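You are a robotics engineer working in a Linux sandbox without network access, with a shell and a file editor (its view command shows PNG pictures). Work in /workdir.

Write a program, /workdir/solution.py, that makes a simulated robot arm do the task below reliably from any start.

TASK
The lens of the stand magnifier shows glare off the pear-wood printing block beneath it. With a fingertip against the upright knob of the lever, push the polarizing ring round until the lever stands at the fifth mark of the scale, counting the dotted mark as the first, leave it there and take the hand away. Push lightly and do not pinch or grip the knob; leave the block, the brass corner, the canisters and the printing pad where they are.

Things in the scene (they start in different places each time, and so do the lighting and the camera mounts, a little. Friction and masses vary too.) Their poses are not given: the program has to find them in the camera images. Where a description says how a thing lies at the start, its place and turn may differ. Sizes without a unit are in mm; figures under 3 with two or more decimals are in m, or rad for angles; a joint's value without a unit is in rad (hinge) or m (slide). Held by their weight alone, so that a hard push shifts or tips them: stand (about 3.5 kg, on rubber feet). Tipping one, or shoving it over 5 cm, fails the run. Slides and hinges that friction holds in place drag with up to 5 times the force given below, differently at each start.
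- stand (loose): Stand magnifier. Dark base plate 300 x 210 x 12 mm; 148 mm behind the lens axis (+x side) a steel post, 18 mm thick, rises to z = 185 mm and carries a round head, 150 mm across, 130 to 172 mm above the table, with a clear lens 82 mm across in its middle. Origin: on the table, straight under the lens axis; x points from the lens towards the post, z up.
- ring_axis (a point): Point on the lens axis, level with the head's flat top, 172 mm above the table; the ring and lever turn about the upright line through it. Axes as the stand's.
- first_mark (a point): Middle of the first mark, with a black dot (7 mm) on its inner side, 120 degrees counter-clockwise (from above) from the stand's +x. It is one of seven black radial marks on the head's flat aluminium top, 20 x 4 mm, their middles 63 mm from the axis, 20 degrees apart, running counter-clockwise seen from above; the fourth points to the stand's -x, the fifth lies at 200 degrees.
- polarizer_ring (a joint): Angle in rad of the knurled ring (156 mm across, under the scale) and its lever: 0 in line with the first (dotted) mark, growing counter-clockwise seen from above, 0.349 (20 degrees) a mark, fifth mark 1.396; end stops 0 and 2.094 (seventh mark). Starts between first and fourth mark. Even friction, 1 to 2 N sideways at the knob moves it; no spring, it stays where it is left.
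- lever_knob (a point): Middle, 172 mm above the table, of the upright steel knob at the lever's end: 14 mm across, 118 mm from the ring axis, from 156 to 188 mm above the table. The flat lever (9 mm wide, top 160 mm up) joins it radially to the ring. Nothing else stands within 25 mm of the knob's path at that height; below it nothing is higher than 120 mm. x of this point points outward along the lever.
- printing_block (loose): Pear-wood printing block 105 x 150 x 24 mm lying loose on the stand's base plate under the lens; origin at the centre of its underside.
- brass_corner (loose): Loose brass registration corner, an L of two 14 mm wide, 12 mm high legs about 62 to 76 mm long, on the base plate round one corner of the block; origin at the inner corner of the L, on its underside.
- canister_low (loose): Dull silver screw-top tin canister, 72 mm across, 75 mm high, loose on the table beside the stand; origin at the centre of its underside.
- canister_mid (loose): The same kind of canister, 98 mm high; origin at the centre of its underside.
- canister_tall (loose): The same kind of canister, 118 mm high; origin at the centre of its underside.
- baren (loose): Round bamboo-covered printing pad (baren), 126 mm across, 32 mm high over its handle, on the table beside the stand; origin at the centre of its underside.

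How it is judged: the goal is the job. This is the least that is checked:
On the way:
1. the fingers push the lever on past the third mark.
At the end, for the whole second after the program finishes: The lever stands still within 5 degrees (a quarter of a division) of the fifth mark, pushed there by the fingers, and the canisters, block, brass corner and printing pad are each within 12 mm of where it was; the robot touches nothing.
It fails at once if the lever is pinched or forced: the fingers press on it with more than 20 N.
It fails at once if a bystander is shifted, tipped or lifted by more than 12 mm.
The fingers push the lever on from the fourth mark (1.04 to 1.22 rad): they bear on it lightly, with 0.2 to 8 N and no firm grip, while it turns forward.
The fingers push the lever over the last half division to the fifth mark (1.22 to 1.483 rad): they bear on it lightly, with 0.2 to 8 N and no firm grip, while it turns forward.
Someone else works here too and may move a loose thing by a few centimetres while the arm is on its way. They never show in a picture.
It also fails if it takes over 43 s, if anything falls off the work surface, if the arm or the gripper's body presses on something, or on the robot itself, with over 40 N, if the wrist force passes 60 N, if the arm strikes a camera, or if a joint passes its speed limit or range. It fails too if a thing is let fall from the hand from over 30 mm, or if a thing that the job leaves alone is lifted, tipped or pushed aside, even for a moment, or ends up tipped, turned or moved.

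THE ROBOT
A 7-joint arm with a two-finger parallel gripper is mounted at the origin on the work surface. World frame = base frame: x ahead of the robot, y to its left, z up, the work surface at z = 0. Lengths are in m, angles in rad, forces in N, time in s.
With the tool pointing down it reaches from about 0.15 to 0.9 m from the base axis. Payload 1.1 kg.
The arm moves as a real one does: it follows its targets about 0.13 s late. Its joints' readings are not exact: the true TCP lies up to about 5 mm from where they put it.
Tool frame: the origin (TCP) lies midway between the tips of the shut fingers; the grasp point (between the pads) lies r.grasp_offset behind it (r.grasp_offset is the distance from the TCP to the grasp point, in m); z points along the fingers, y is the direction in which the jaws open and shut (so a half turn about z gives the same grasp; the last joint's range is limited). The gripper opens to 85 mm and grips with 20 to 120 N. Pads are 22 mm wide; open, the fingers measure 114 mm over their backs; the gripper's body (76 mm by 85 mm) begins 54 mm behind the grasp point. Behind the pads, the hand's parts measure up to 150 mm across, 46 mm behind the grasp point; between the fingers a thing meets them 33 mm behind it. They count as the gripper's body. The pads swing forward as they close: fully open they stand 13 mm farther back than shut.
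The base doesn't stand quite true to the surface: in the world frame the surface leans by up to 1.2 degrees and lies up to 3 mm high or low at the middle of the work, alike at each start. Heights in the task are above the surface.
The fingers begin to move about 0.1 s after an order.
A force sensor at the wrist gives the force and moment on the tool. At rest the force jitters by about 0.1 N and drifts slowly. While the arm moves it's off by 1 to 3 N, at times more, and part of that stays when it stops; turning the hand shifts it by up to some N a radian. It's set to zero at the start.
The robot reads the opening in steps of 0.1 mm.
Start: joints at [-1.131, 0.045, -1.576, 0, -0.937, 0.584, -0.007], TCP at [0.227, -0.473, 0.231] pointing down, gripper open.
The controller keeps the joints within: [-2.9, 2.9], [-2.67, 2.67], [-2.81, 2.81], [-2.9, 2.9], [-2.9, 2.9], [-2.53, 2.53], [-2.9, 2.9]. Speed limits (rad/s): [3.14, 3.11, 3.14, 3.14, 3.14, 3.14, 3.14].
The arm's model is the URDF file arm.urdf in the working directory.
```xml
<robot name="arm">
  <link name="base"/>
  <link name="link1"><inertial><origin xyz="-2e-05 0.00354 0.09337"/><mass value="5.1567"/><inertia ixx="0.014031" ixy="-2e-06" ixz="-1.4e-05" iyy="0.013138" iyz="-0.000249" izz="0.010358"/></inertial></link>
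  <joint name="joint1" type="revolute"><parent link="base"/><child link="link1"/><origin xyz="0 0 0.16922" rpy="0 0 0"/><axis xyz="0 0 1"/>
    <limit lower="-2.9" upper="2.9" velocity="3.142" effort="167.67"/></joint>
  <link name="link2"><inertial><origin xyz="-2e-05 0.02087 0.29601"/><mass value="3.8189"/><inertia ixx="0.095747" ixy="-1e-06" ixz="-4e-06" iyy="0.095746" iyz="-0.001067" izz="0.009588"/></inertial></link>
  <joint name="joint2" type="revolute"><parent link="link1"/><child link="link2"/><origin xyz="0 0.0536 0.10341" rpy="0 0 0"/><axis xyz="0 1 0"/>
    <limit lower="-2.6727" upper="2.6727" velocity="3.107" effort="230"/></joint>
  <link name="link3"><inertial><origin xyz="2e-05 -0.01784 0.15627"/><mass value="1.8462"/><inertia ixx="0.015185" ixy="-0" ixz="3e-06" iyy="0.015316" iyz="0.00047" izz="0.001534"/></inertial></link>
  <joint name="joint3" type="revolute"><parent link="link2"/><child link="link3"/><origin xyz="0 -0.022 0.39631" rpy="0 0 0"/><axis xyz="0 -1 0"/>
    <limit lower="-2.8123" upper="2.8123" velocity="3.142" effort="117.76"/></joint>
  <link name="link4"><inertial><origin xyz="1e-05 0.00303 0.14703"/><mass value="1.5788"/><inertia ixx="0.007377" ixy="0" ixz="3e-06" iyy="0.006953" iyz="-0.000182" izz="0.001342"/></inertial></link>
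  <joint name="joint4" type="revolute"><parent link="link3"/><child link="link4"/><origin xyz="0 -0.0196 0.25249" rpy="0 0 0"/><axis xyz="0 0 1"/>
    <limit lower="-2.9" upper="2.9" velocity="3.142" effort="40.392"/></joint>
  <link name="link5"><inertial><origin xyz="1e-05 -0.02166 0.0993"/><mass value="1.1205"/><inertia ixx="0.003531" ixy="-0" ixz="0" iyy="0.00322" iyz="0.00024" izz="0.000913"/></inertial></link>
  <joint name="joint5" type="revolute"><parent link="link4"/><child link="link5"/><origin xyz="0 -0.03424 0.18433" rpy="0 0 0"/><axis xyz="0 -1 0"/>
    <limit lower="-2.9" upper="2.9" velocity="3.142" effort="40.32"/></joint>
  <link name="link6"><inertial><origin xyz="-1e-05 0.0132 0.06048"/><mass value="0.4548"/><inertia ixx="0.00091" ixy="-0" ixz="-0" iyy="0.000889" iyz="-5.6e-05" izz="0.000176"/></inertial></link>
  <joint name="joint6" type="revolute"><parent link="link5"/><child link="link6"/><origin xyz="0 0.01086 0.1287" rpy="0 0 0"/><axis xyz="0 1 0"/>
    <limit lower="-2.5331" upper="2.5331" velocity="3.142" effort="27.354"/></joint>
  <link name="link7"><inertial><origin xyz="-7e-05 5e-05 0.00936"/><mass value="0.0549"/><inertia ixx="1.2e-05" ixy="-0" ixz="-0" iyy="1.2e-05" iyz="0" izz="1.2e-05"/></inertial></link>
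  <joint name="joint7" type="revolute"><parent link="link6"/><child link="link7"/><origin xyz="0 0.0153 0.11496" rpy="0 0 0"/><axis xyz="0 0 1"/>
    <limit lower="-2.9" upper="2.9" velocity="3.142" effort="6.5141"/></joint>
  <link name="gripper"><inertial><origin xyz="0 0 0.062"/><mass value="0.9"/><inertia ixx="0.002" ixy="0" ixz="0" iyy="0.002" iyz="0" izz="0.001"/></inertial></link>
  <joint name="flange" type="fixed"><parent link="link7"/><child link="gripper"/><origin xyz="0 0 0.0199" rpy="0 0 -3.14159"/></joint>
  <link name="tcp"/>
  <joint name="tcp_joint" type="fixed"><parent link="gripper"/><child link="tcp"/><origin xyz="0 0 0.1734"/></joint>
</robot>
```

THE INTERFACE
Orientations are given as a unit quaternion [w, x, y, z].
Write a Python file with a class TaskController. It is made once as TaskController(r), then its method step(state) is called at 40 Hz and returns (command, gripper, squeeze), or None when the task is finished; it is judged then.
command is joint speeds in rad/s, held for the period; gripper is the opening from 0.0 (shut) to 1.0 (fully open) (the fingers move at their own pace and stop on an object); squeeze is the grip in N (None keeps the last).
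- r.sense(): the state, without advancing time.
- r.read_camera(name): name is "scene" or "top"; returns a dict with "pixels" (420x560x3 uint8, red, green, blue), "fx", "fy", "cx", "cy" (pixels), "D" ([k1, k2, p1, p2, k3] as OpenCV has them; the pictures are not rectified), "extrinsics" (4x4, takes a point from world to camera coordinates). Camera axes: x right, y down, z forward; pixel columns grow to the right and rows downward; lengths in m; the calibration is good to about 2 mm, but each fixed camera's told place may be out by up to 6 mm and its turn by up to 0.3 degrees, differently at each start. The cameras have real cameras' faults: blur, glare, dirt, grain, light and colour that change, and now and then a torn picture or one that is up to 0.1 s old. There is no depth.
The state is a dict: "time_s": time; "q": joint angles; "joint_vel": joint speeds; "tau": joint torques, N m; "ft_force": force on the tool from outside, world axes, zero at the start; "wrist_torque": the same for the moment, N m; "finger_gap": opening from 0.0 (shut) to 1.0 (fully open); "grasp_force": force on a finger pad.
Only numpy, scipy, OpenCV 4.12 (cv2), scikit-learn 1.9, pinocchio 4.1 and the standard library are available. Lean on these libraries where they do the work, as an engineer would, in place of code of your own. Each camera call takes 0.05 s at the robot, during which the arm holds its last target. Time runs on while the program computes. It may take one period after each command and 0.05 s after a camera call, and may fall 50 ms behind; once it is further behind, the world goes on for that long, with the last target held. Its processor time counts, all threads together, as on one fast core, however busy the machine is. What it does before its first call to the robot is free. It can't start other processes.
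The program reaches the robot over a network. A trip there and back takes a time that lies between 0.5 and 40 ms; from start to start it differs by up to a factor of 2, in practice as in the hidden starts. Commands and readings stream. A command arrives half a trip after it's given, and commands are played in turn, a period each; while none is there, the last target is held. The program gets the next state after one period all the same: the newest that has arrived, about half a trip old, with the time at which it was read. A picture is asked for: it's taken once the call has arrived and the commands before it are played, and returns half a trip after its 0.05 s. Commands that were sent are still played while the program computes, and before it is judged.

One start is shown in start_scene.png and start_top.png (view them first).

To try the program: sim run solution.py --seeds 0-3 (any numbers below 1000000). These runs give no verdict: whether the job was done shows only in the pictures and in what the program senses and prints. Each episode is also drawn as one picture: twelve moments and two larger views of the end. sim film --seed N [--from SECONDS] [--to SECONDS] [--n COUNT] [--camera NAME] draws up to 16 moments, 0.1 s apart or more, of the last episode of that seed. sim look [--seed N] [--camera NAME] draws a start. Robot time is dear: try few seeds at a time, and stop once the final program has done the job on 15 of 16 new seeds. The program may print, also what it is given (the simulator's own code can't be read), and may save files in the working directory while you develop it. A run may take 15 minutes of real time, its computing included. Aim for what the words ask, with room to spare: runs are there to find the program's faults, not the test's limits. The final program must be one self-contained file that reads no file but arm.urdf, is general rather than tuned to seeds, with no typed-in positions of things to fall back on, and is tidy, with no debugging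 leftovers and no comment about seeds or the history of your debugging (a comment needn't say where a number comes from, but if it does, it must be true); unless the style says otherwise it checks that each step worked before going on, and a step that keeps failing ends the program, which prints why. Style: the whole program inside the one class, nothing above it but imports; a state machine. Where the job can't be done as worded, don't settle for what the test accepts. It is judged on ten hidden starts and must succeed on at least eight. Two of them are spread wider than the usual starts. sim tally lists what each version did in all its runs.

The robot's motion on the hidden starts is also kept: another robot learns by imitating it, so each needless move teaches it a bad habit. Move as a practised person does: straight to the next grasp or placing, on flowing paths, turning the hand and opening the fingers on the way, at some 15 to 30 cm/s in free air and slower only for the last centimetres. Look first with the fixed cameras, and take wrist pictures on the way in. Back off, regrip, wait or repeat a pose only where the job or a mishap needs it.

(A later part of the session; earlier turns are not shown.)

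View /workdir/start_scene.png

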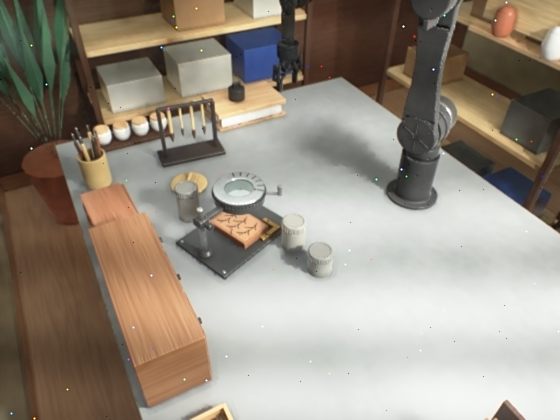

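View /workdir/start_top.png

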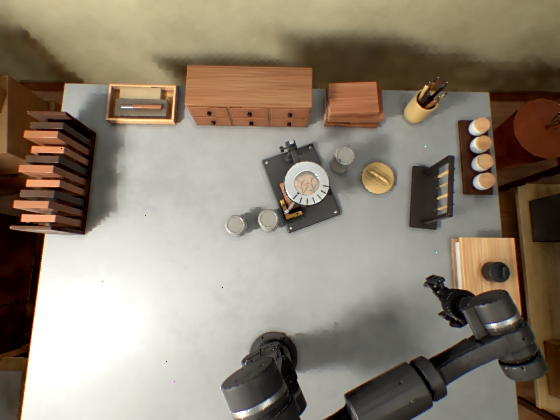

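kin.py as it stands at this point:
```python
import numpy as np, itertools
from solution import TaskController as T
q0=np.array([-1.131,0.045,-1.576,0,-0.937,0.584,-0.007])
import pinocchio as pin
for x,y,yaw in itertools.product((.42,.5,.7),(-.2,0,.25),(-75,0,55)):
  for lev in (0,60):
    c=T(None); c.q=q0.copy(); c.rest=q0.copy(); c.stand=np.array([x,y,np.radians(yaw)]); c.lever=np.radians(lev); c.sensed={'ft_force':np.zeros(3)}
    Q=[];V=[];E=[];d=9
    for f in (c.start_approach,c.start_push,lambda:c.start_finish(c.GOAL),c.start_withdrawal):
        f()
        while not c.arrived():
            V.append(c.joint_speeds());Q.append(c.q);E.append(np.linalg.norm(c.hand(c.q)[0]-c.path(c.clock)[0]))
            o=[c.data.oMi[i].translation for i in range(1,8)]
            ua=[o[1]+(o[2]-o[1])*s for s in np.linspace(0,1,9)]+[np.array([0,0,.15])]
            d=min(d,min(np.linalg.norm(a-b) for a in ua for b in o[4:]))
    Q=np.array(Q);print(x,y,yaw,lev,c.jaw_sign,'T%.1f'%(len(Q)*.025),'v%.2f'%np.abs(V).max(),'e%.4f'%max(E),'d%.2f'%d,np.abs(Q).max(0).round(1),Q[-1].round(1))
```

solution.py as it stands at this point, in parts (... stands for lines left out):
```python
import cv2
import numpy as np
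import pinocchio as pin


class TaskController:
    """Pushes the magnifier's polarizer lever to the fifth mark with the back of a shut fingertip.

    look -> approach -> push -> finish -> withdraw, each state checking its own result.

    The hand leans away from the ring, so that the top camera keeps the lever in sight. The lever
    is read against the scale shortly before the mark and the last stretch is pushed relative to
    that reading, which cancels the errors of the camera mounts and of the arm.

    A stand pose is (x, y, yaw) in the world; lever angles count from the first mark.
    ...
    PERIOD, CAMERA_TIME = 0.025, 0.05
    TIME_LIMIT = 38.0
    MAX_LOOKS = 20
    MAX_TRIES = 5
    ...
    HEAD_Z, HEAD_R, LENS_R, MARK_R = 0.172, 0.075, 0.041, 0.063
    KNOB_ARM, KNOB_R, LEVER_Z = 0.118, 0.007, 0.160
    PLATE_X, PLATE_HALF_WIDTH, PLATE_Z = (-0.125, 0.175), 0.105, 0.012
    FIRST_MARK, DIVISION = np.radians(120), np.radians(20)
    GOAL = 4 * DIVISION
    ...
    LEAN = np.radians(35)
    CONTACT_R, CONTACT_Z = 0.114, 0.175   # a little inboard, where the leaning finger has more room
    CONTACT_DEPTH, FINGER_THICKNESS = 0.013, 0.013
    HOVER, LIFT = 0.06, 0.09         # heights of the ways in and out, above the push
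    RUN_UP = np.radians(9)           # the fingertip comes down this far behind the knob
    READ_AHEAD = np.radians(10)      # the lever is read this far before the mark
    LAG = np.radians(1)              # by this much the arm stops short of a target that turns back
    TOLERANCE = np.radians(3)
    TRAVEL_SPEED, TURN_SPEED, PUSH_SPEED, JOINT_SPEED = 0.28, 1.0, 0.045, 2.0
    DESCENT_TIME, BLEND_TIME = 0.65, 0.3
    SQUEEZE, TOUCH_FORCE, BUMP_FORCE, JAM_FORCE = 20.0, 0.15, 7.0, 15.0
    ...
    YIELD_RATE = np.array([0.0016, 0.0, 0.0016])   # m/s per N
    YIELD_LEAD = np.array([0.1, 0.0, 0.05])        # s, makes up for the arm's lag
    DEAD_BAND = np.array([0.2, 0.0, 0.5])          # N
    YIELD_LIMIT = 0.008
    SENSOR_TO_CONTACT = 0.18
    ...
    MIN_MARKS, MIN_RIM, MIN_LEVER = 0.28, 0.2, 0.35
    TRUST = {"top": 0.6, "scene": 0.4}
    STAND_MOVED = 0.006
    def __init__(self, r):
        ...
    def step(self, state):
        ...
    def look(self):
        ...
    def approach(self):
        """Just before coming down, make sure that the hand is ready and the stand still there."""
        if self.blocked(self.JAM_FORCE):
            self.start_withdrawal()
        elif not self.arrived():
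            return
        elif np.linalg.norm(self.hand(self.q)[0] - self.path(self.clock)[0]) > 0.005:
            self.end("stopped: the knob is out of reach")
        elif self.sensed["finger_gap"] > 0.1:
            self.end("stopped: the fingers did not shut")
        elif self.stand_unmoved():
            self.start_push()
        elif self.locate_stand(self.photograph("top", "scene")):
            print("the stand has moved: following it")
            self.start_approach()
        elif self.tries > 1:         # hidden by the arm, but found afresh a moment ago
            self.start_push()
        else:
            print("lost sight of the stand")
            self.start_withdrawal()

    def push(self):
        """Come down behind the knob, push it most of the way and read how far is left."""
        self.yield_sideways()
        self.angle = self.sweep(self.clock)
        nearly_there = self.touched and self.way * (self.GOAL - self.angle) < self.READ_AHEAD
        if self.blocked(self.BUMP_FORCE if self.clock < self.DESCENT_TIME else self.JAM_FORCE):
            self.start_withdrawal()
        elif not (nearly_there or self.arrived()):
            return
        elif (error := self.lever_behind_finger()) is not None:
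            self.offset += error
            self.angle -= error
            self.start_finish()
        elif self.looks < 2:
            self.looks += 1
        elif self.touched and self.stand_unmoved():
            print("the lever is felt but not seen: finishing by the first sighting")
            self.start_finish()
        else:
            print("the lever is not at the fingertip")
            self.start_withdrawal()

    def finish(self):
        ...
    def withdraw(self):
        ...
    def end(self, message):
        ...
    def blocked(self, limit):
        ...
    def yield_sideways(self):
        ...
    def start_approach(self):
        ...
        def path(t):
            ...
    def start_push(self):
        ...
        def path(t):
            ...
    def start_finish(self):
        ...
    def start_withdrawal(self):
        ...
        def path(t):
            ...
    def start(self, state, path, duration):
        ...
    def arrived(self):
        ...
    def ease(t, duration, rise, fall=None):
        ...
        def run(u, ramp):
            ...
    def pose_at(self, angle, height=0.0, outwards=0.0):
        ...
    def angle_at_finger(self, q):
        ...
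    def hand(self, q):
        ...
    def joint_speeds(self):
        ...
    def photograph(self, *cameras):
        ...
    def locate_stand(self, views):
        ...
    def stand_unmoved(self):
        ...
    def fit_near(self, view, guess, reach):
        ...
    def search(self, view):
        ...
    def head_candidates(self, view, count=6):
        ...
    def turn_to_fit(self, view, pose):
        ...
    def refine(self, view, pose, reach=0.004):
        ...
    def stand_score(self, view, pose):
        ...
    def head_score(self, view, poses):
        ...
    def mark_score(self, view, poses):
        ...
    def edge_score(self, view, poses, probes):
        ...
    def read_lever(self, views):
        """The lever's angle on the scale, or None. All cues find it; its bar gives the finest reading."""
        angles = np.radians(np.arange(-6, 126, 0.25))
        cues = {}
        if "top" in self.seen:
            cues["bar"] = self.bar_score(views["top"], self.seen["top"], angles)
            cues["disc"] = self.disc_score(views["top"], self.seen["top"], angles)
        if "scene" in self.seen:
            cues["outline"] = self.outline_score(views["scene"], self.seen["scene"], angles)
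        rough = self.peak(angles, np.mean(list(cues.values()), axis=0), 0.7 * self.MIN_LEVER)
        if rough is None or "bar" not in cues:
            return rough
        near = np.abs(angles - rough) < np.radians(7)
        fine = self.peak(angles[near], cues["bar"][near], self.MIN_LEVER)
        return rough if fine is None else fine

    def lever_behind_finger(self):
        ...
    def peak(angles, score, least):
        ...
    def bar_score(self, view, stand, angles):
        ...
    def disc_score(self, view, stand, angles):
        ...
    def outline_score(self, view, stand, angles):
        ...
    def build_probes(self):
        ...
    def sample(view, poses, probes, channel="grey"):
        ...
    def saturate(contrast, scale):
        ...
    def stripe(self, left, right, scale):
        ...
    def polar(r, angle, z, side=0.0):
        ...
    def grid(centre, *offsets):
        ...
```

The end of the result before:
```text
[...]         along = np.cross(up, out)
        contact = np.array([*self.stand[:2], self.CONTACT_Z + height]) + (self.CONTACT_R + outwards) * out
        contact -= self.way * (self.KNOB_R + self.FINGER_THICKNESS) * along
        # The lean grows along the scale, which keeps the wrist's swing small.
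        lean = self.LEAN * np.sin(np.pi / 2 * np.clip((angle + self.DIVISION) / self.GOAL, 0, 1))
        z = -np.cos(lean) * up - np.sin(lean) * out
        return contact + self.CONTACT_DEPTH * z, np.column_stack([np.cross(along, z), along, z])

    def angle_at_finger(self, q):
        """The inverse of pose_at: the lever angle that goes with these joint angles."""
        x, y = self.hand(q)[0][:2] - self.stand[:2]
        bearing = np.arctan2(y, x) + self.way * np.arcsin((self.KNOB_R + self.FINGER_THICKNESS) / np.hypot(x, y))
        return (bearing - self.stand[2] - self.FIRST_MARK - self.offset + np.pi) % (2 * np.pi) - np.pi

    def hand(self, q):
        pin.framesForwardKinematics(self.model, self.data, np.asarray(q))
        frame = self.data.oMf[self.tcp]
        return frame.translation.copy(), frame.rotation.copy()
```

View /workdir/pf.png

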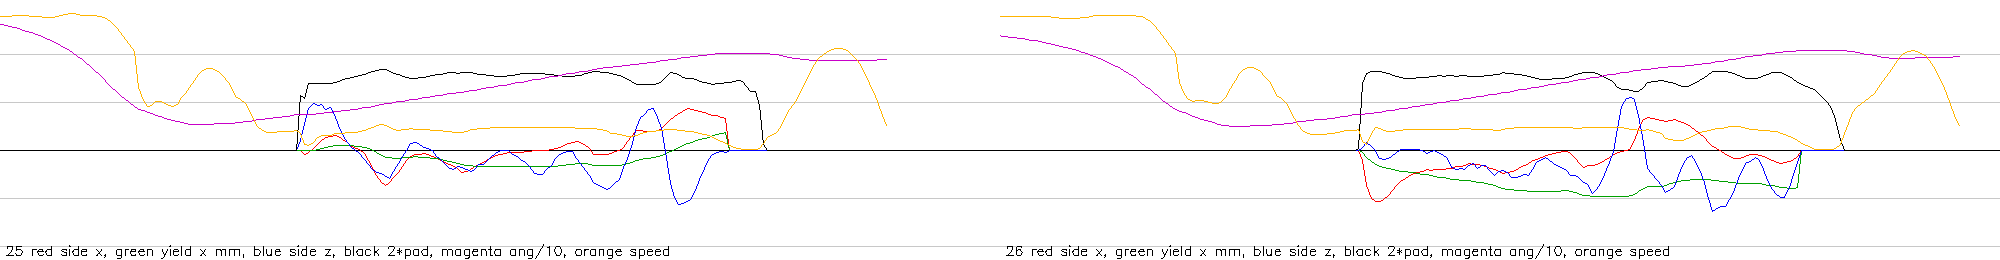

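```bash
cd /workdir; python3 - <<'E'
s=open('solution.py').read()
def rep(a,b):
    global s
    assert s.count(a)==1,a; s=s.replace(a,b)
rep('''        elif (error := self.lever_behind_finger()) is not None:
''','''        elif not self.touched:
            print("the fingertip missed the knob")
            self.start_withdrawal()
        elif (error := self.lever_behind_finger()) is not None:
''')
rep("elif self.touched and self.stand_unmoved():","elif self.stand_unmoved():")
rep('print("the lever is not at the fingertip")','print("lost sight of the stand")')
rep("        angles = np.radians(np.arange(-6, 126, 0.25))\n","""        last_mark = 6 if self.tries else 3   # the lever starts no further on than the fourth mark
        angles = self.DIVISION * np.arange(-0.3, last_mark + 0.3, 1 / 80)
""")
rep("look -> approach -> push -> finish -> withdraw, each state checking its own result.","look -> approach -> push -> finish -> withdraw -> look, until the lever is seen at the mark.")
open('solution.py','w').write(s)
E
python3 kin.py | awk '{e=substr($8,2)+0; if(e>0.002||$1==0.5&&$3==-75)print}'; sim run solution.py --seeds 100-115 | tee final.txt | grep -v printed
```

```text
seed 100: ran (9.07 s)
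  peaks (forces smoothed over 0.04 s; joint_speed as a share of its limit): {'wrist_N': 6.02, 'joint_speed': 0.32}
    done: the lever stands +0.5 degrees from the fifth mark
seed 101: ran (8.42 s)
  peaks (forces smoothed over 0.04 s; joint_speed as a share of its limit): {'wrist_N': 2.5, 'joint_speed': 0.41}
    done: the lever stands +0.9 degrees from the fifth mark
seed 102: ran (9.82 s)
  peaks (forces smoothed over 0.04 s; joint_speed as a share of its limit): {'wrist_N': 8.04, 'joint_speed': 0.28}
    done: the lever stands -0.5 degrees from the fifth mark
seed 103: ran (8.64 s)
  peaks (forces smoothed over 0.04 s; joint_speed as a share of its limit): {'wrist_N': 5.03, 'joint_speed': 0.44}
    done: the lever stands +1.1 degrees from the fifth mark
seed 104: ran (9.35 s)
  peaks (forces smoothed over 0.04 s; joint_speed as a share of its limit): {'wrist_N': 8.05, 'joint_speed': 0.31}
    done: the lever stands -2.3 degrees from the fifth mark
seed 105: ran (9.2 s)
  peaks (forces smoothed over 0.04 s; joint_speed as a share of its limit): {'wrist_N': 8.51, 'joint_speed': 0.33}
    done: the lever stands -0.7 degrees from the fifth mark
seed 106: ran (7.47 s)
  peaks (forces smoothed over 0.04 s; joint_speed as a share of its limit): {'wrist_N': 8.08, 'joint_speed': 0.41}
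    done: the lever stands -1.2 degrees from the fifth mark
seed 107: ran (9.85 s)
  peaks (forces smoothed over 0.04 s; joint_speed as a share of its limit): {'wrist_N': 3.78, 'joint_speed': 0.48}
    done: the lever stands -0.3 degrees from the fifth mark
seed 108: ran (9.34 s)
  peaks (forces smoothed over 0.04 s; joint_speed as a share of its limit): {'wrist_N': 3.36, 'joint_speed': 0.49}
    done: the lever stands -0.5 degrees from the fifth mark
seed 109: ran (9.85 s)
  peaks (forces smoothed over 0.04 s; joint_speed as a share of its limit): {'wrist_N': 3.12, 'joint_speed': 0.31}
    done: the lever stands +0.2 degrees from the fifth mark
seed 110: ran (8.47 s)
  peaks (forces smoothed over 0.04 s; joint_speed as a share of its limit): {'wrist_N': 8.44, 'joint_speed': 0.4}
    done: the lever stands -1.4 degrees from the fifth mark
seed 111: ran (8.99 s)
  peaks (forces smoothed over 0.04 s; joint_speed as a share of its limit): {'wrist_N': 2.65, 'joint_speed': 0.34}
    done: the lever stands +0.9 degrees from the fifth mark
seed 112: ran (10.12 s)
  peaks (forces smoothed over 0.04 s; joint_speed as a share of its limit): {'wrist_N': 8.1, 'joint_speed': 0.3}
    done: the lever stands -2.8 degrees from the fifth mark
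seed 113: ran (8.74 s)
  peaks (forces smoothed over 0.04 s; joint_speed as a share of its limit): {'wrist_N': 8.29, 'joint_speed': 0.45}
    done: the lever stands -0.7 degrees from the fifth mark
seed 114: ran (9.27 s)
  peaks (forces smoothed over 0.04 s; joint_speed as a share of its limit): {'wrist_N': 4.02, 'joint_speed': 0.44}
    done: the lever stands -0.4 degrees from the fifth mark
seed 115: ran (8.27 s)
  peaks (forces smoothed over 0.04 s; joint_speed as a share of its limit): {'wrist_N': 2.69, 'joint_speed': 0.38}
    done: the lever stands +0.8 degrees from the fifth mark
seed 100 drawn, picture: /workdir/pics/film_63_100.png
seed 101 drawn, picture: /workdir/pics/film_63_101.png
seed 102 drawn, picture: /workdir/pics/film_63_102.png
seed 103 drawn, picture: /workdir/pics/film_63_103.png
seed 104 drawn, picture: /workdir/pics/film_63_104.png
seed 105 drawn, picture: /workdir/pics/film_63_105.png
seed 106 drawn, picture: /workdir/pics/film_63_106.png
seed 107 drawn, picture: /workdir/pics/film_63_107.png
seed 108 drawn, picture: /workdir/pics/film_63_108.png
seed 109 drawn, picture: /workdir/pics/film_63_109.png
seed 110 drawn, picture: /workdir/pics/film_63_110.png
seed 111 drawn, picture: /workdir/pics/film_63_111.png
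seed 112 drawn, picture: /workdir/pics/film_63_112.png
seed 113 drawn, picture: /workdir/pics/film_63_113.png
seed 114 drawn, picture: /workdir/pics/film_63_114.png
seed 115 drawn, picture: /workdir/pics/film_63_115.png
16 run
Traceback (most recent call last):
  File "/workdir/kin.py", line 10, in <module>
    f()
    ~^^
  File "/workdir/kin.py", line 9, in <lambda>
    for f in (c.start_approach,c.start_push,lambda:c.start_finish(c.GOAL),c.start_withdrawal):
                                                   ~~~~~~~~~~~~~~^^^^^^^^
TypeError: TaskController.start_finish() takes 1 positional argument but 2 were given
```

```bash
cd /workdir; sed -i 's/lambda:c.start_finish(c.GOAL)/lambda:(setattr(c,"angle",c.sweep(c.clock)),c.start_finish())/' kin.py; python3 kin.py | awk '{e=substr($8,2)+0; if(e>0.002)print}'; python3 - <<'E'
import cv2,numpy as np
T=[]
for s in range(100,116):
    im=cv2.imread(f'pics/film_63_{s}.png')[675+100:675+290,215:425]
    im=cv2.resize(im,None,fx=2.4,fy=2.4,interpolation=cv2.INTER_CUBIC); cv2.putText(im,str(s),(5,20),0,.7,(0,0,255),2); T.append(im)
cv2.imwrite('end.png',np.vstack([np.hstack(T[i:i+4]) for i in range(0,16,4)]))
E
sim tally | tail -15; sed -n 300,345p solution.py; awk 'length>120' solution.py
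```

View /workdir/end.png

View /workdir/pics/film_63_112.png

```text
version 1, grab.py: 2 runs, on seeds 0-1; peak wrist force 0 N, highest fall 0 mm, largest shift of a thing to be left alone 0 mm
version 2, grab.py: 18 runs, on seeds 2-19; peak wrist force 0 N, highest fall 0 mm, largest shift of a thing to be left alone 0 mm
version 3, dev.py: 2 runs, on seeds 2-3; peak wrist force 5 N, highest fall 0 mm, largest shift of a thing to be left alone 0 mm
version 4, dev.py: 6 runs, on seeds 20-25; peak wrist force 12 N, highest fall 0 mm, largest shift of a thing to be left alone 0 mm
version 5, dev.py: 4 runs, on seeds 21-22,24-25; peak wrist force 8 N, highest fall 0 mm, largest shift of a thing to be left alone 0 mm
version 6, dev.py: 8 runs, on seeds 22,30-36; peak wrist force 9 N, highest fall 0 mm, largest shift of a thing to be left alone 0 mm
version 7, fault.py: 5 runs, on seeds 22,30-32,36; peak wrist force 9 N, highest fall 0 mm, largest shift of a thing to be left alone 0 mm
version 8, dev.py: 2 runs, on seeds 22,32; peak wrist force 9 N, highest fall 0 mm, largest shift of a thing to be left alone 0 mm
version 9, solution.py as it stands: 16 runs, on seeds 100-115; peak wrist force 8 N, highest fall 0 mm, largest shift of a thing to be left alone 0 mm
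    def hand(self, q):
        pin.framesForwardKinematics(self.model, self.data, np.asarray(q))
        frame = self.data.oMf[self.tcp]
        return frame.translation.copy(), frame.rotation.copy()

    def joint_speeds(self):
        """Advance the path by one period and follow it by damped least squares."""
        if self.path is None:
            return np.zeros(7)
        self.clock += self.PERIOD
        goal_p, goal_R = self.path(self.clock)
        goal_p = goal_p + goal_R @ self.yielded
        q = self.q.copy()
        if self.state == self.approach:
            pull = 1.5 * self.PERIOD * min(self.clock, 1.0, max(self.duration - self.clock, 0.0))
            q[3:6] += pull * (self.rest - q)[3:6]
        for _ in range(3):
            p, R = self.hand(q)
            J = pin.computeFrameJacobian(self.model, self.data, q, self.tcp, pin.LOCAL_WORLD_ALIGNED)
            error = np.concatenate([goal_p - p, pin.log3(goal_R @ R.T)])
            q += J.T @ np.linalg.solve(J @ J.T + 1e-5 * np.eye(6), error)
        q = np.clip(q, self.model.lowerPositionLimit + 0.05, self.model.upperPositionLimit - 0.05)
        speeds = (q - self.q) / self.PERIOD
        speeds /= max(1.0, np.abs(speeds).max() / self.JOINT_SPEED)
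        self.q = self.q + speeds * self.PERIOD
        return speeds

    # ---------------------------------------------------------------- finding the stand

    def photograph(self, *cameras):
        """Per camera: its projection matrix, its place and the logarithm of its picture."""
        log = np.log(np.arange(256, dtype=np.float32) + 10)
        views = {}
        for name in cameras:
            shot = self.r.read_camera(name)
            K = np.array([[shot["fx"], 0, shot["cx"]], [0, shot["fy"], shot["cy"]], [0, 0, 1]])
            E, pixels = np.asarray(shot["extrinsics"]), shot["pixels"]
            if np.any(shot["D"]):
                pixels = cv2.undistort(pixels, K, np.asarray(shot["D"], float))
            views[name] = {"P": K @ E[:3], "eye": -E[:3, :3].T @ E[:3, 3],
                           "grey": cv2.LUT(cv2.cvtColor(pixels, cv2.COLOR_RGB2GRAY), log),
                           "blue": cv2.LUT(cv2.extractChannel(pixels, 2), log)}
        return views

    def locate_stand(self, views):
        """Search each view, fit the others near the best find, and take the mean of the good fits."""
        self.bar_probes = np.stack([self.polar(along, 0, self.LEVER_Z, side) for side in (-0.009, -0.002, 0.002, 0.009)])
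Traceback (most recent call last):
  File "/workdir/kin.py", line 16, in <module>
    Q=np.array(Q);print(x,y,yaw,lev,c.jaw_sign,'T%.1f'%(len(Q)*.025),'v%.2f'%np.abs(V).max(),'e%.4f'%max(E),'d%.2f'%d,np.abs(Q).max(0).round(1),Q[-1].round(1))
                                    ^^^^^^^^^^
AttributeError: 'TaskController' object has no attribute 'jaw_sign'
```

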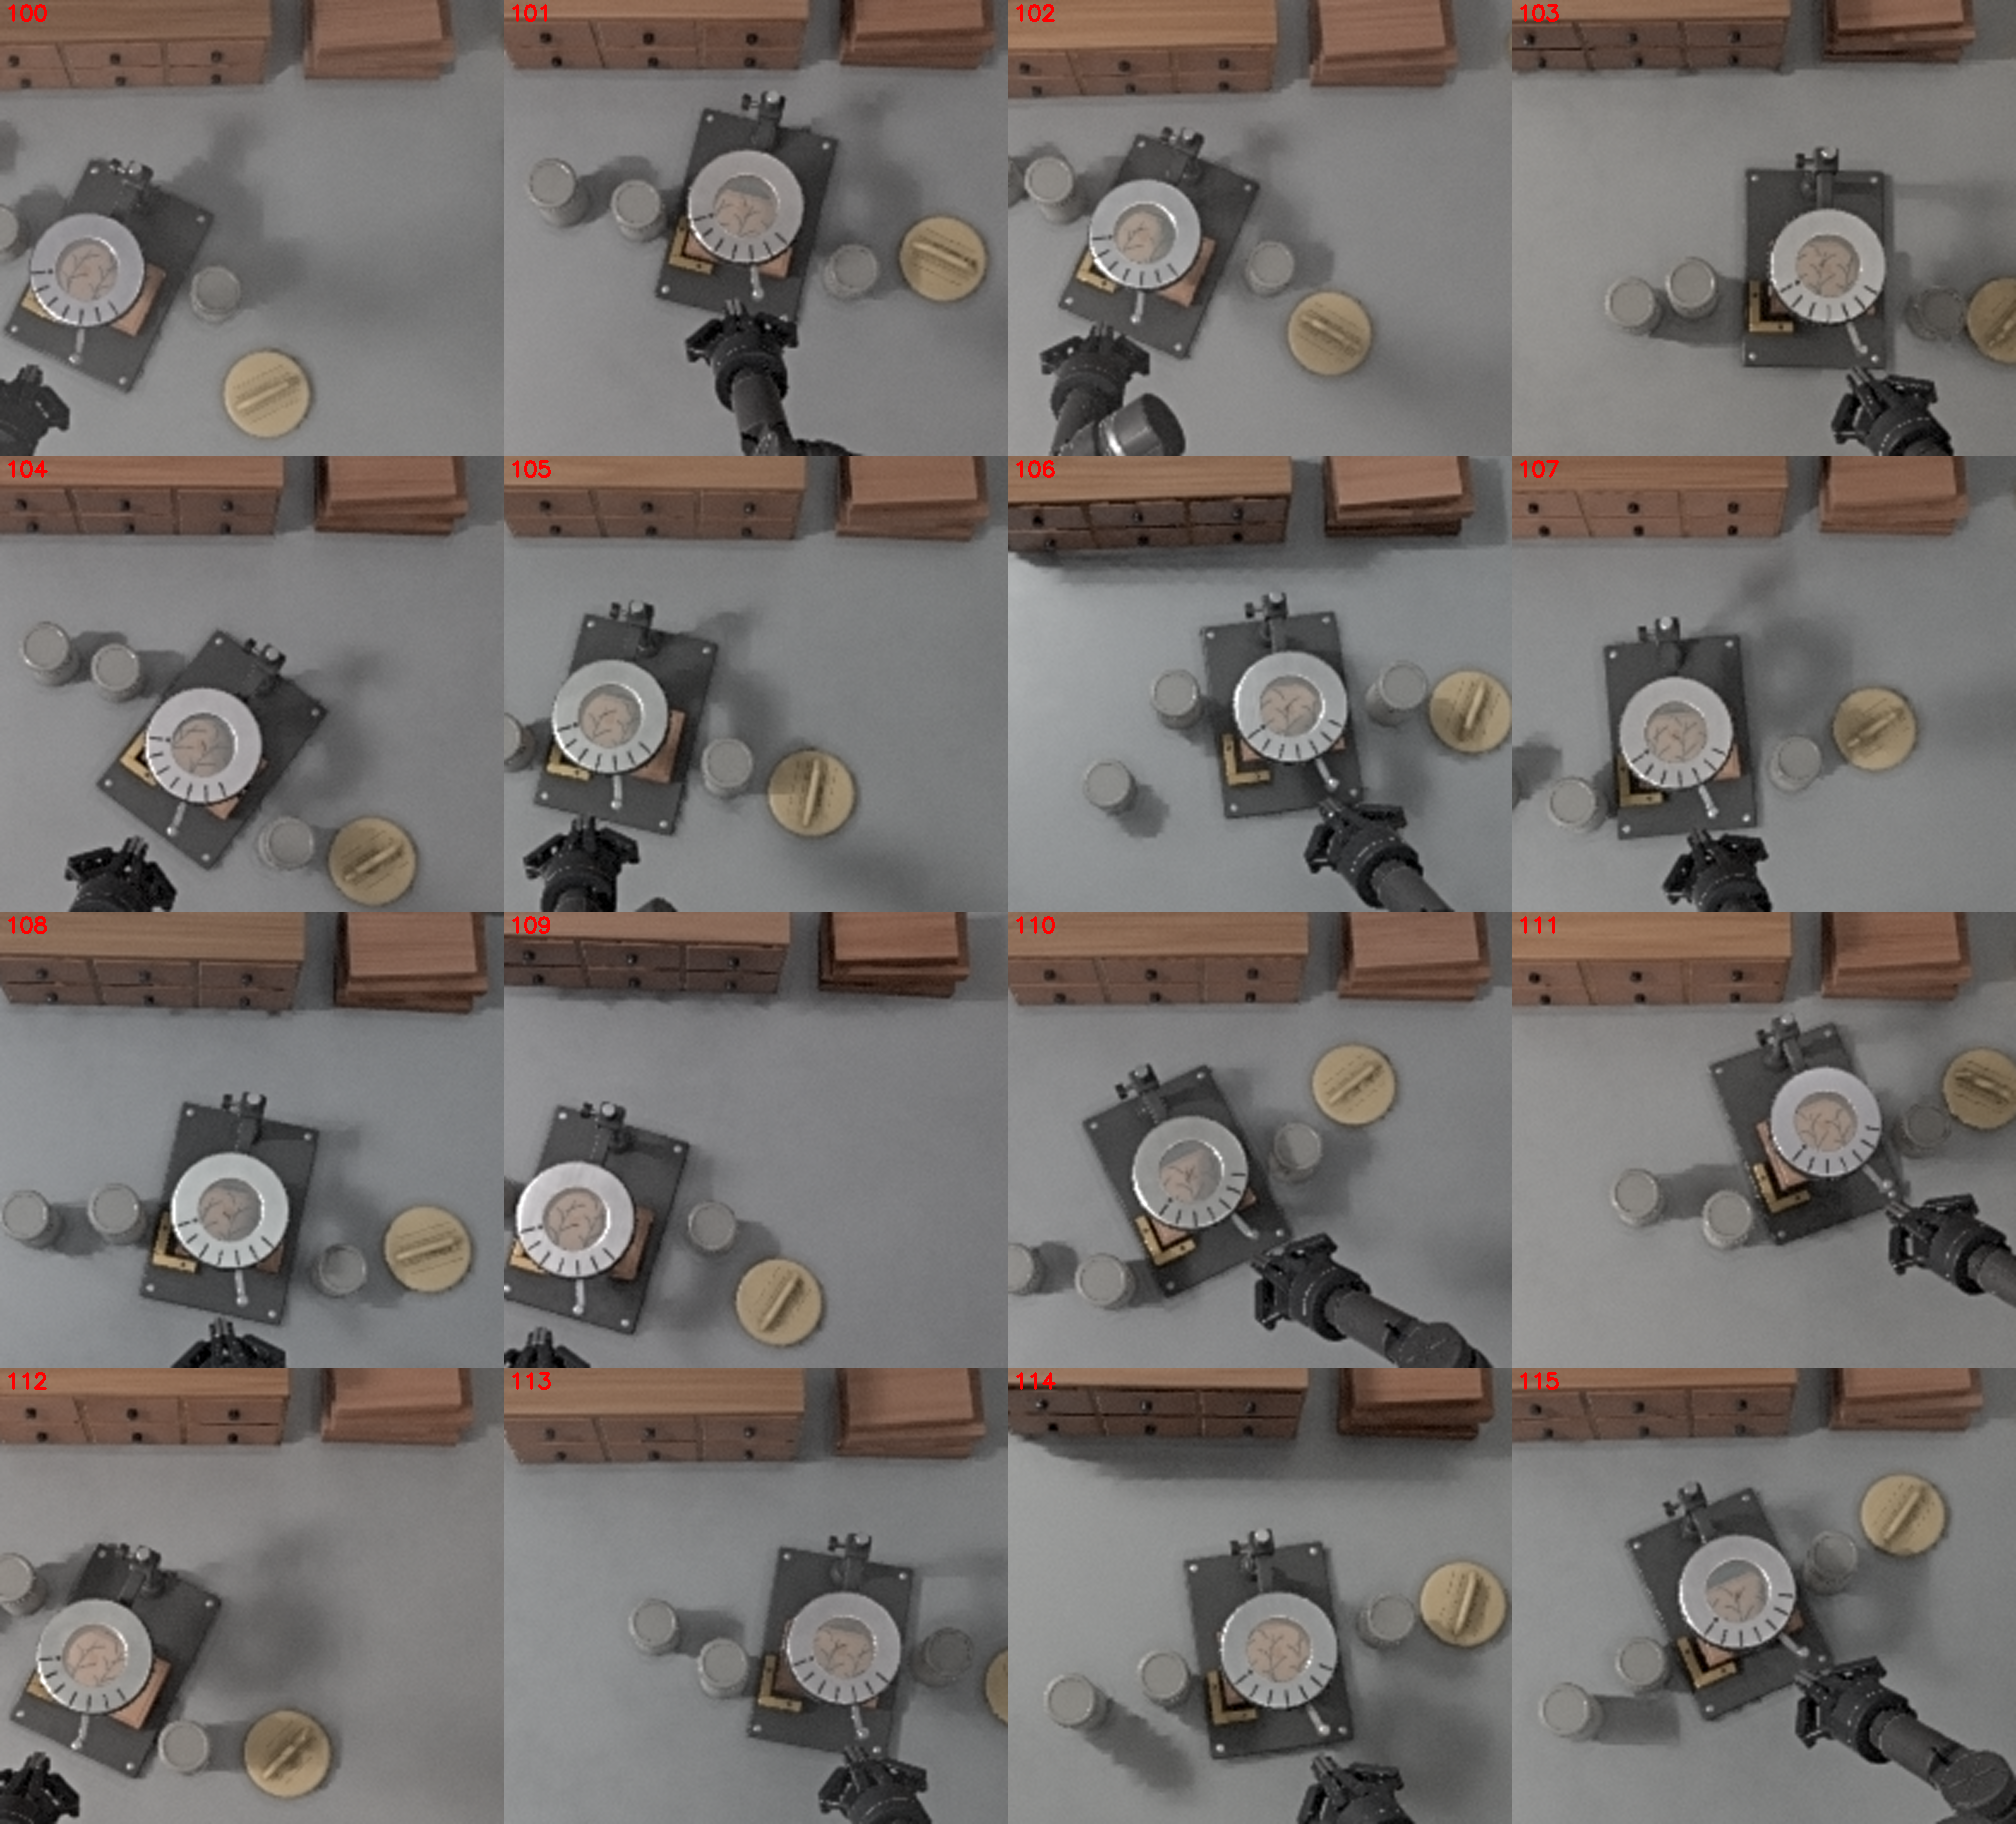

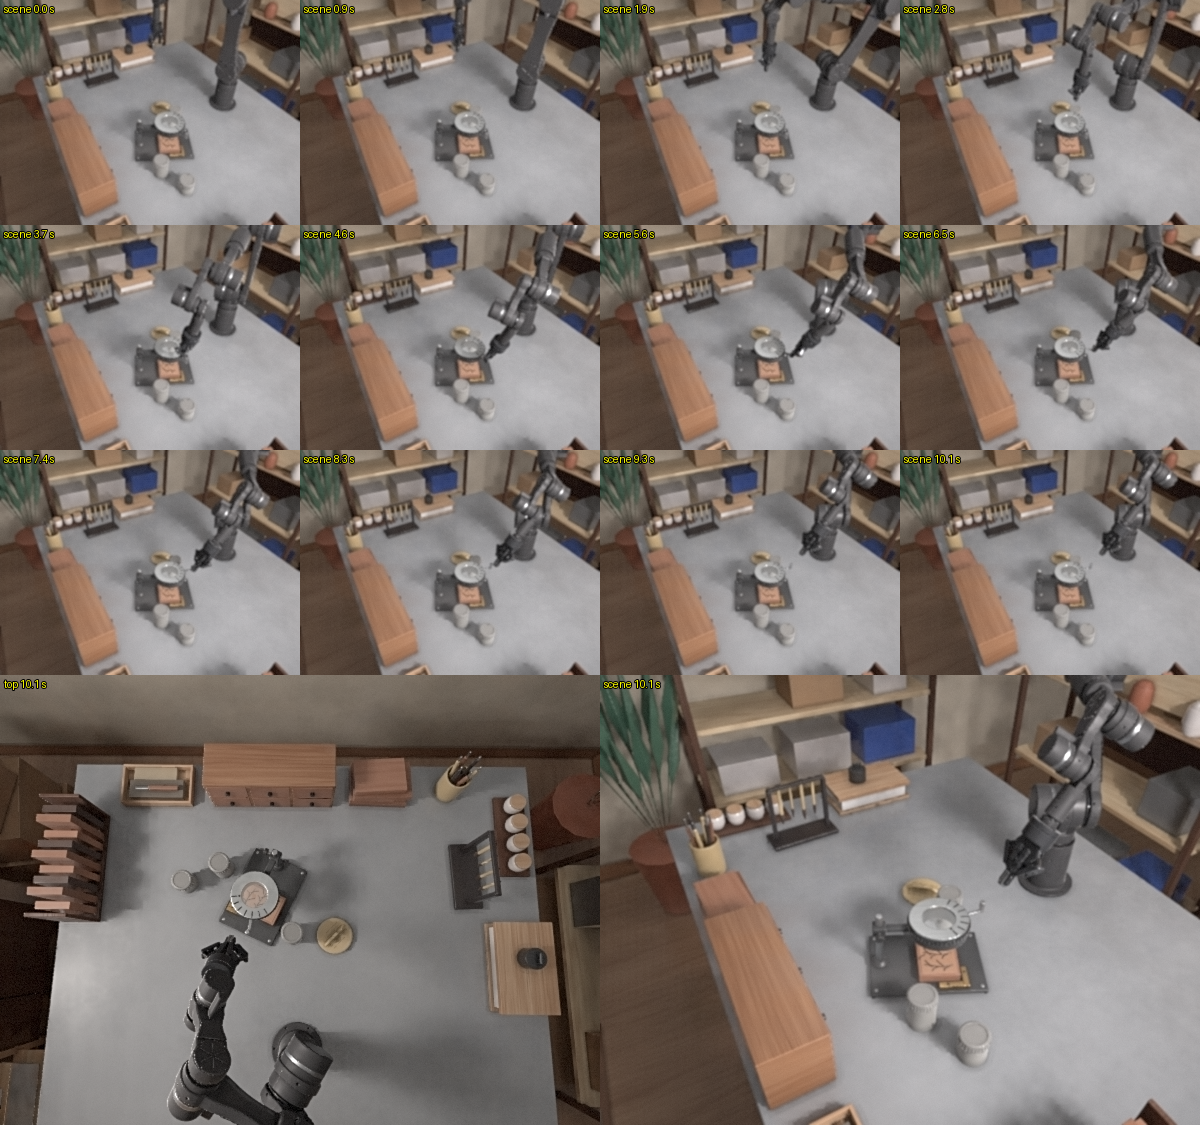

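```bash
cd /workdir; sed -i 's/c.jaw_sign/1/' kin.py; python3 kin.py > k.txt; wc -l k.txt; awk '{e=substr($8,2)+0; d=substr($9,2)+0; if(e>0.002||d<0.24)print}' k.txt; mkdir -p dev; mv data *.py *.txt m_*.png z?.png pl.png show.png ov.png pf.png ft.png df.png end.png dev/; mv dev/solution.py .; rm -rf __pycache__; ls; sim tally | tail -1
```

```text
54 k.txt
0.42 0 0 0 1 T8.2 v2.00 e0.0064 d0.18 [1.3 1.2 2.5 0.7 1.4 0.6 1.6] [-1.3 -1.2 -2.3  0.7 -1.4  0.6 -1.4]
0.42 0 0 60 1 T5.1 v2.00 e0.0090 d0.19 [1.2 1.3 2.6 0.7 1.1 0.9 1.3] [-1.2 -1.3 -2.4  0.7 -1.   0.9 -1.3]
0.42 0 55 0 1 T7.9 v1.28 e0.0000 d0.23 [1.1 1.  2.5 0.6 1.1 1.  2.2] [-0.9 -0.2 -1.9  0.5 -0.8  1.  -2.2]
arm.urdf
dev
pics
solution.py
start_scene.png
start_top.png
version 9, solution.py as it stands: 16 runs, on seeds 100-115; peak wrist force 8 N, highest fall 0 mm, largest shift of a thing to be left alone 0 mm
```

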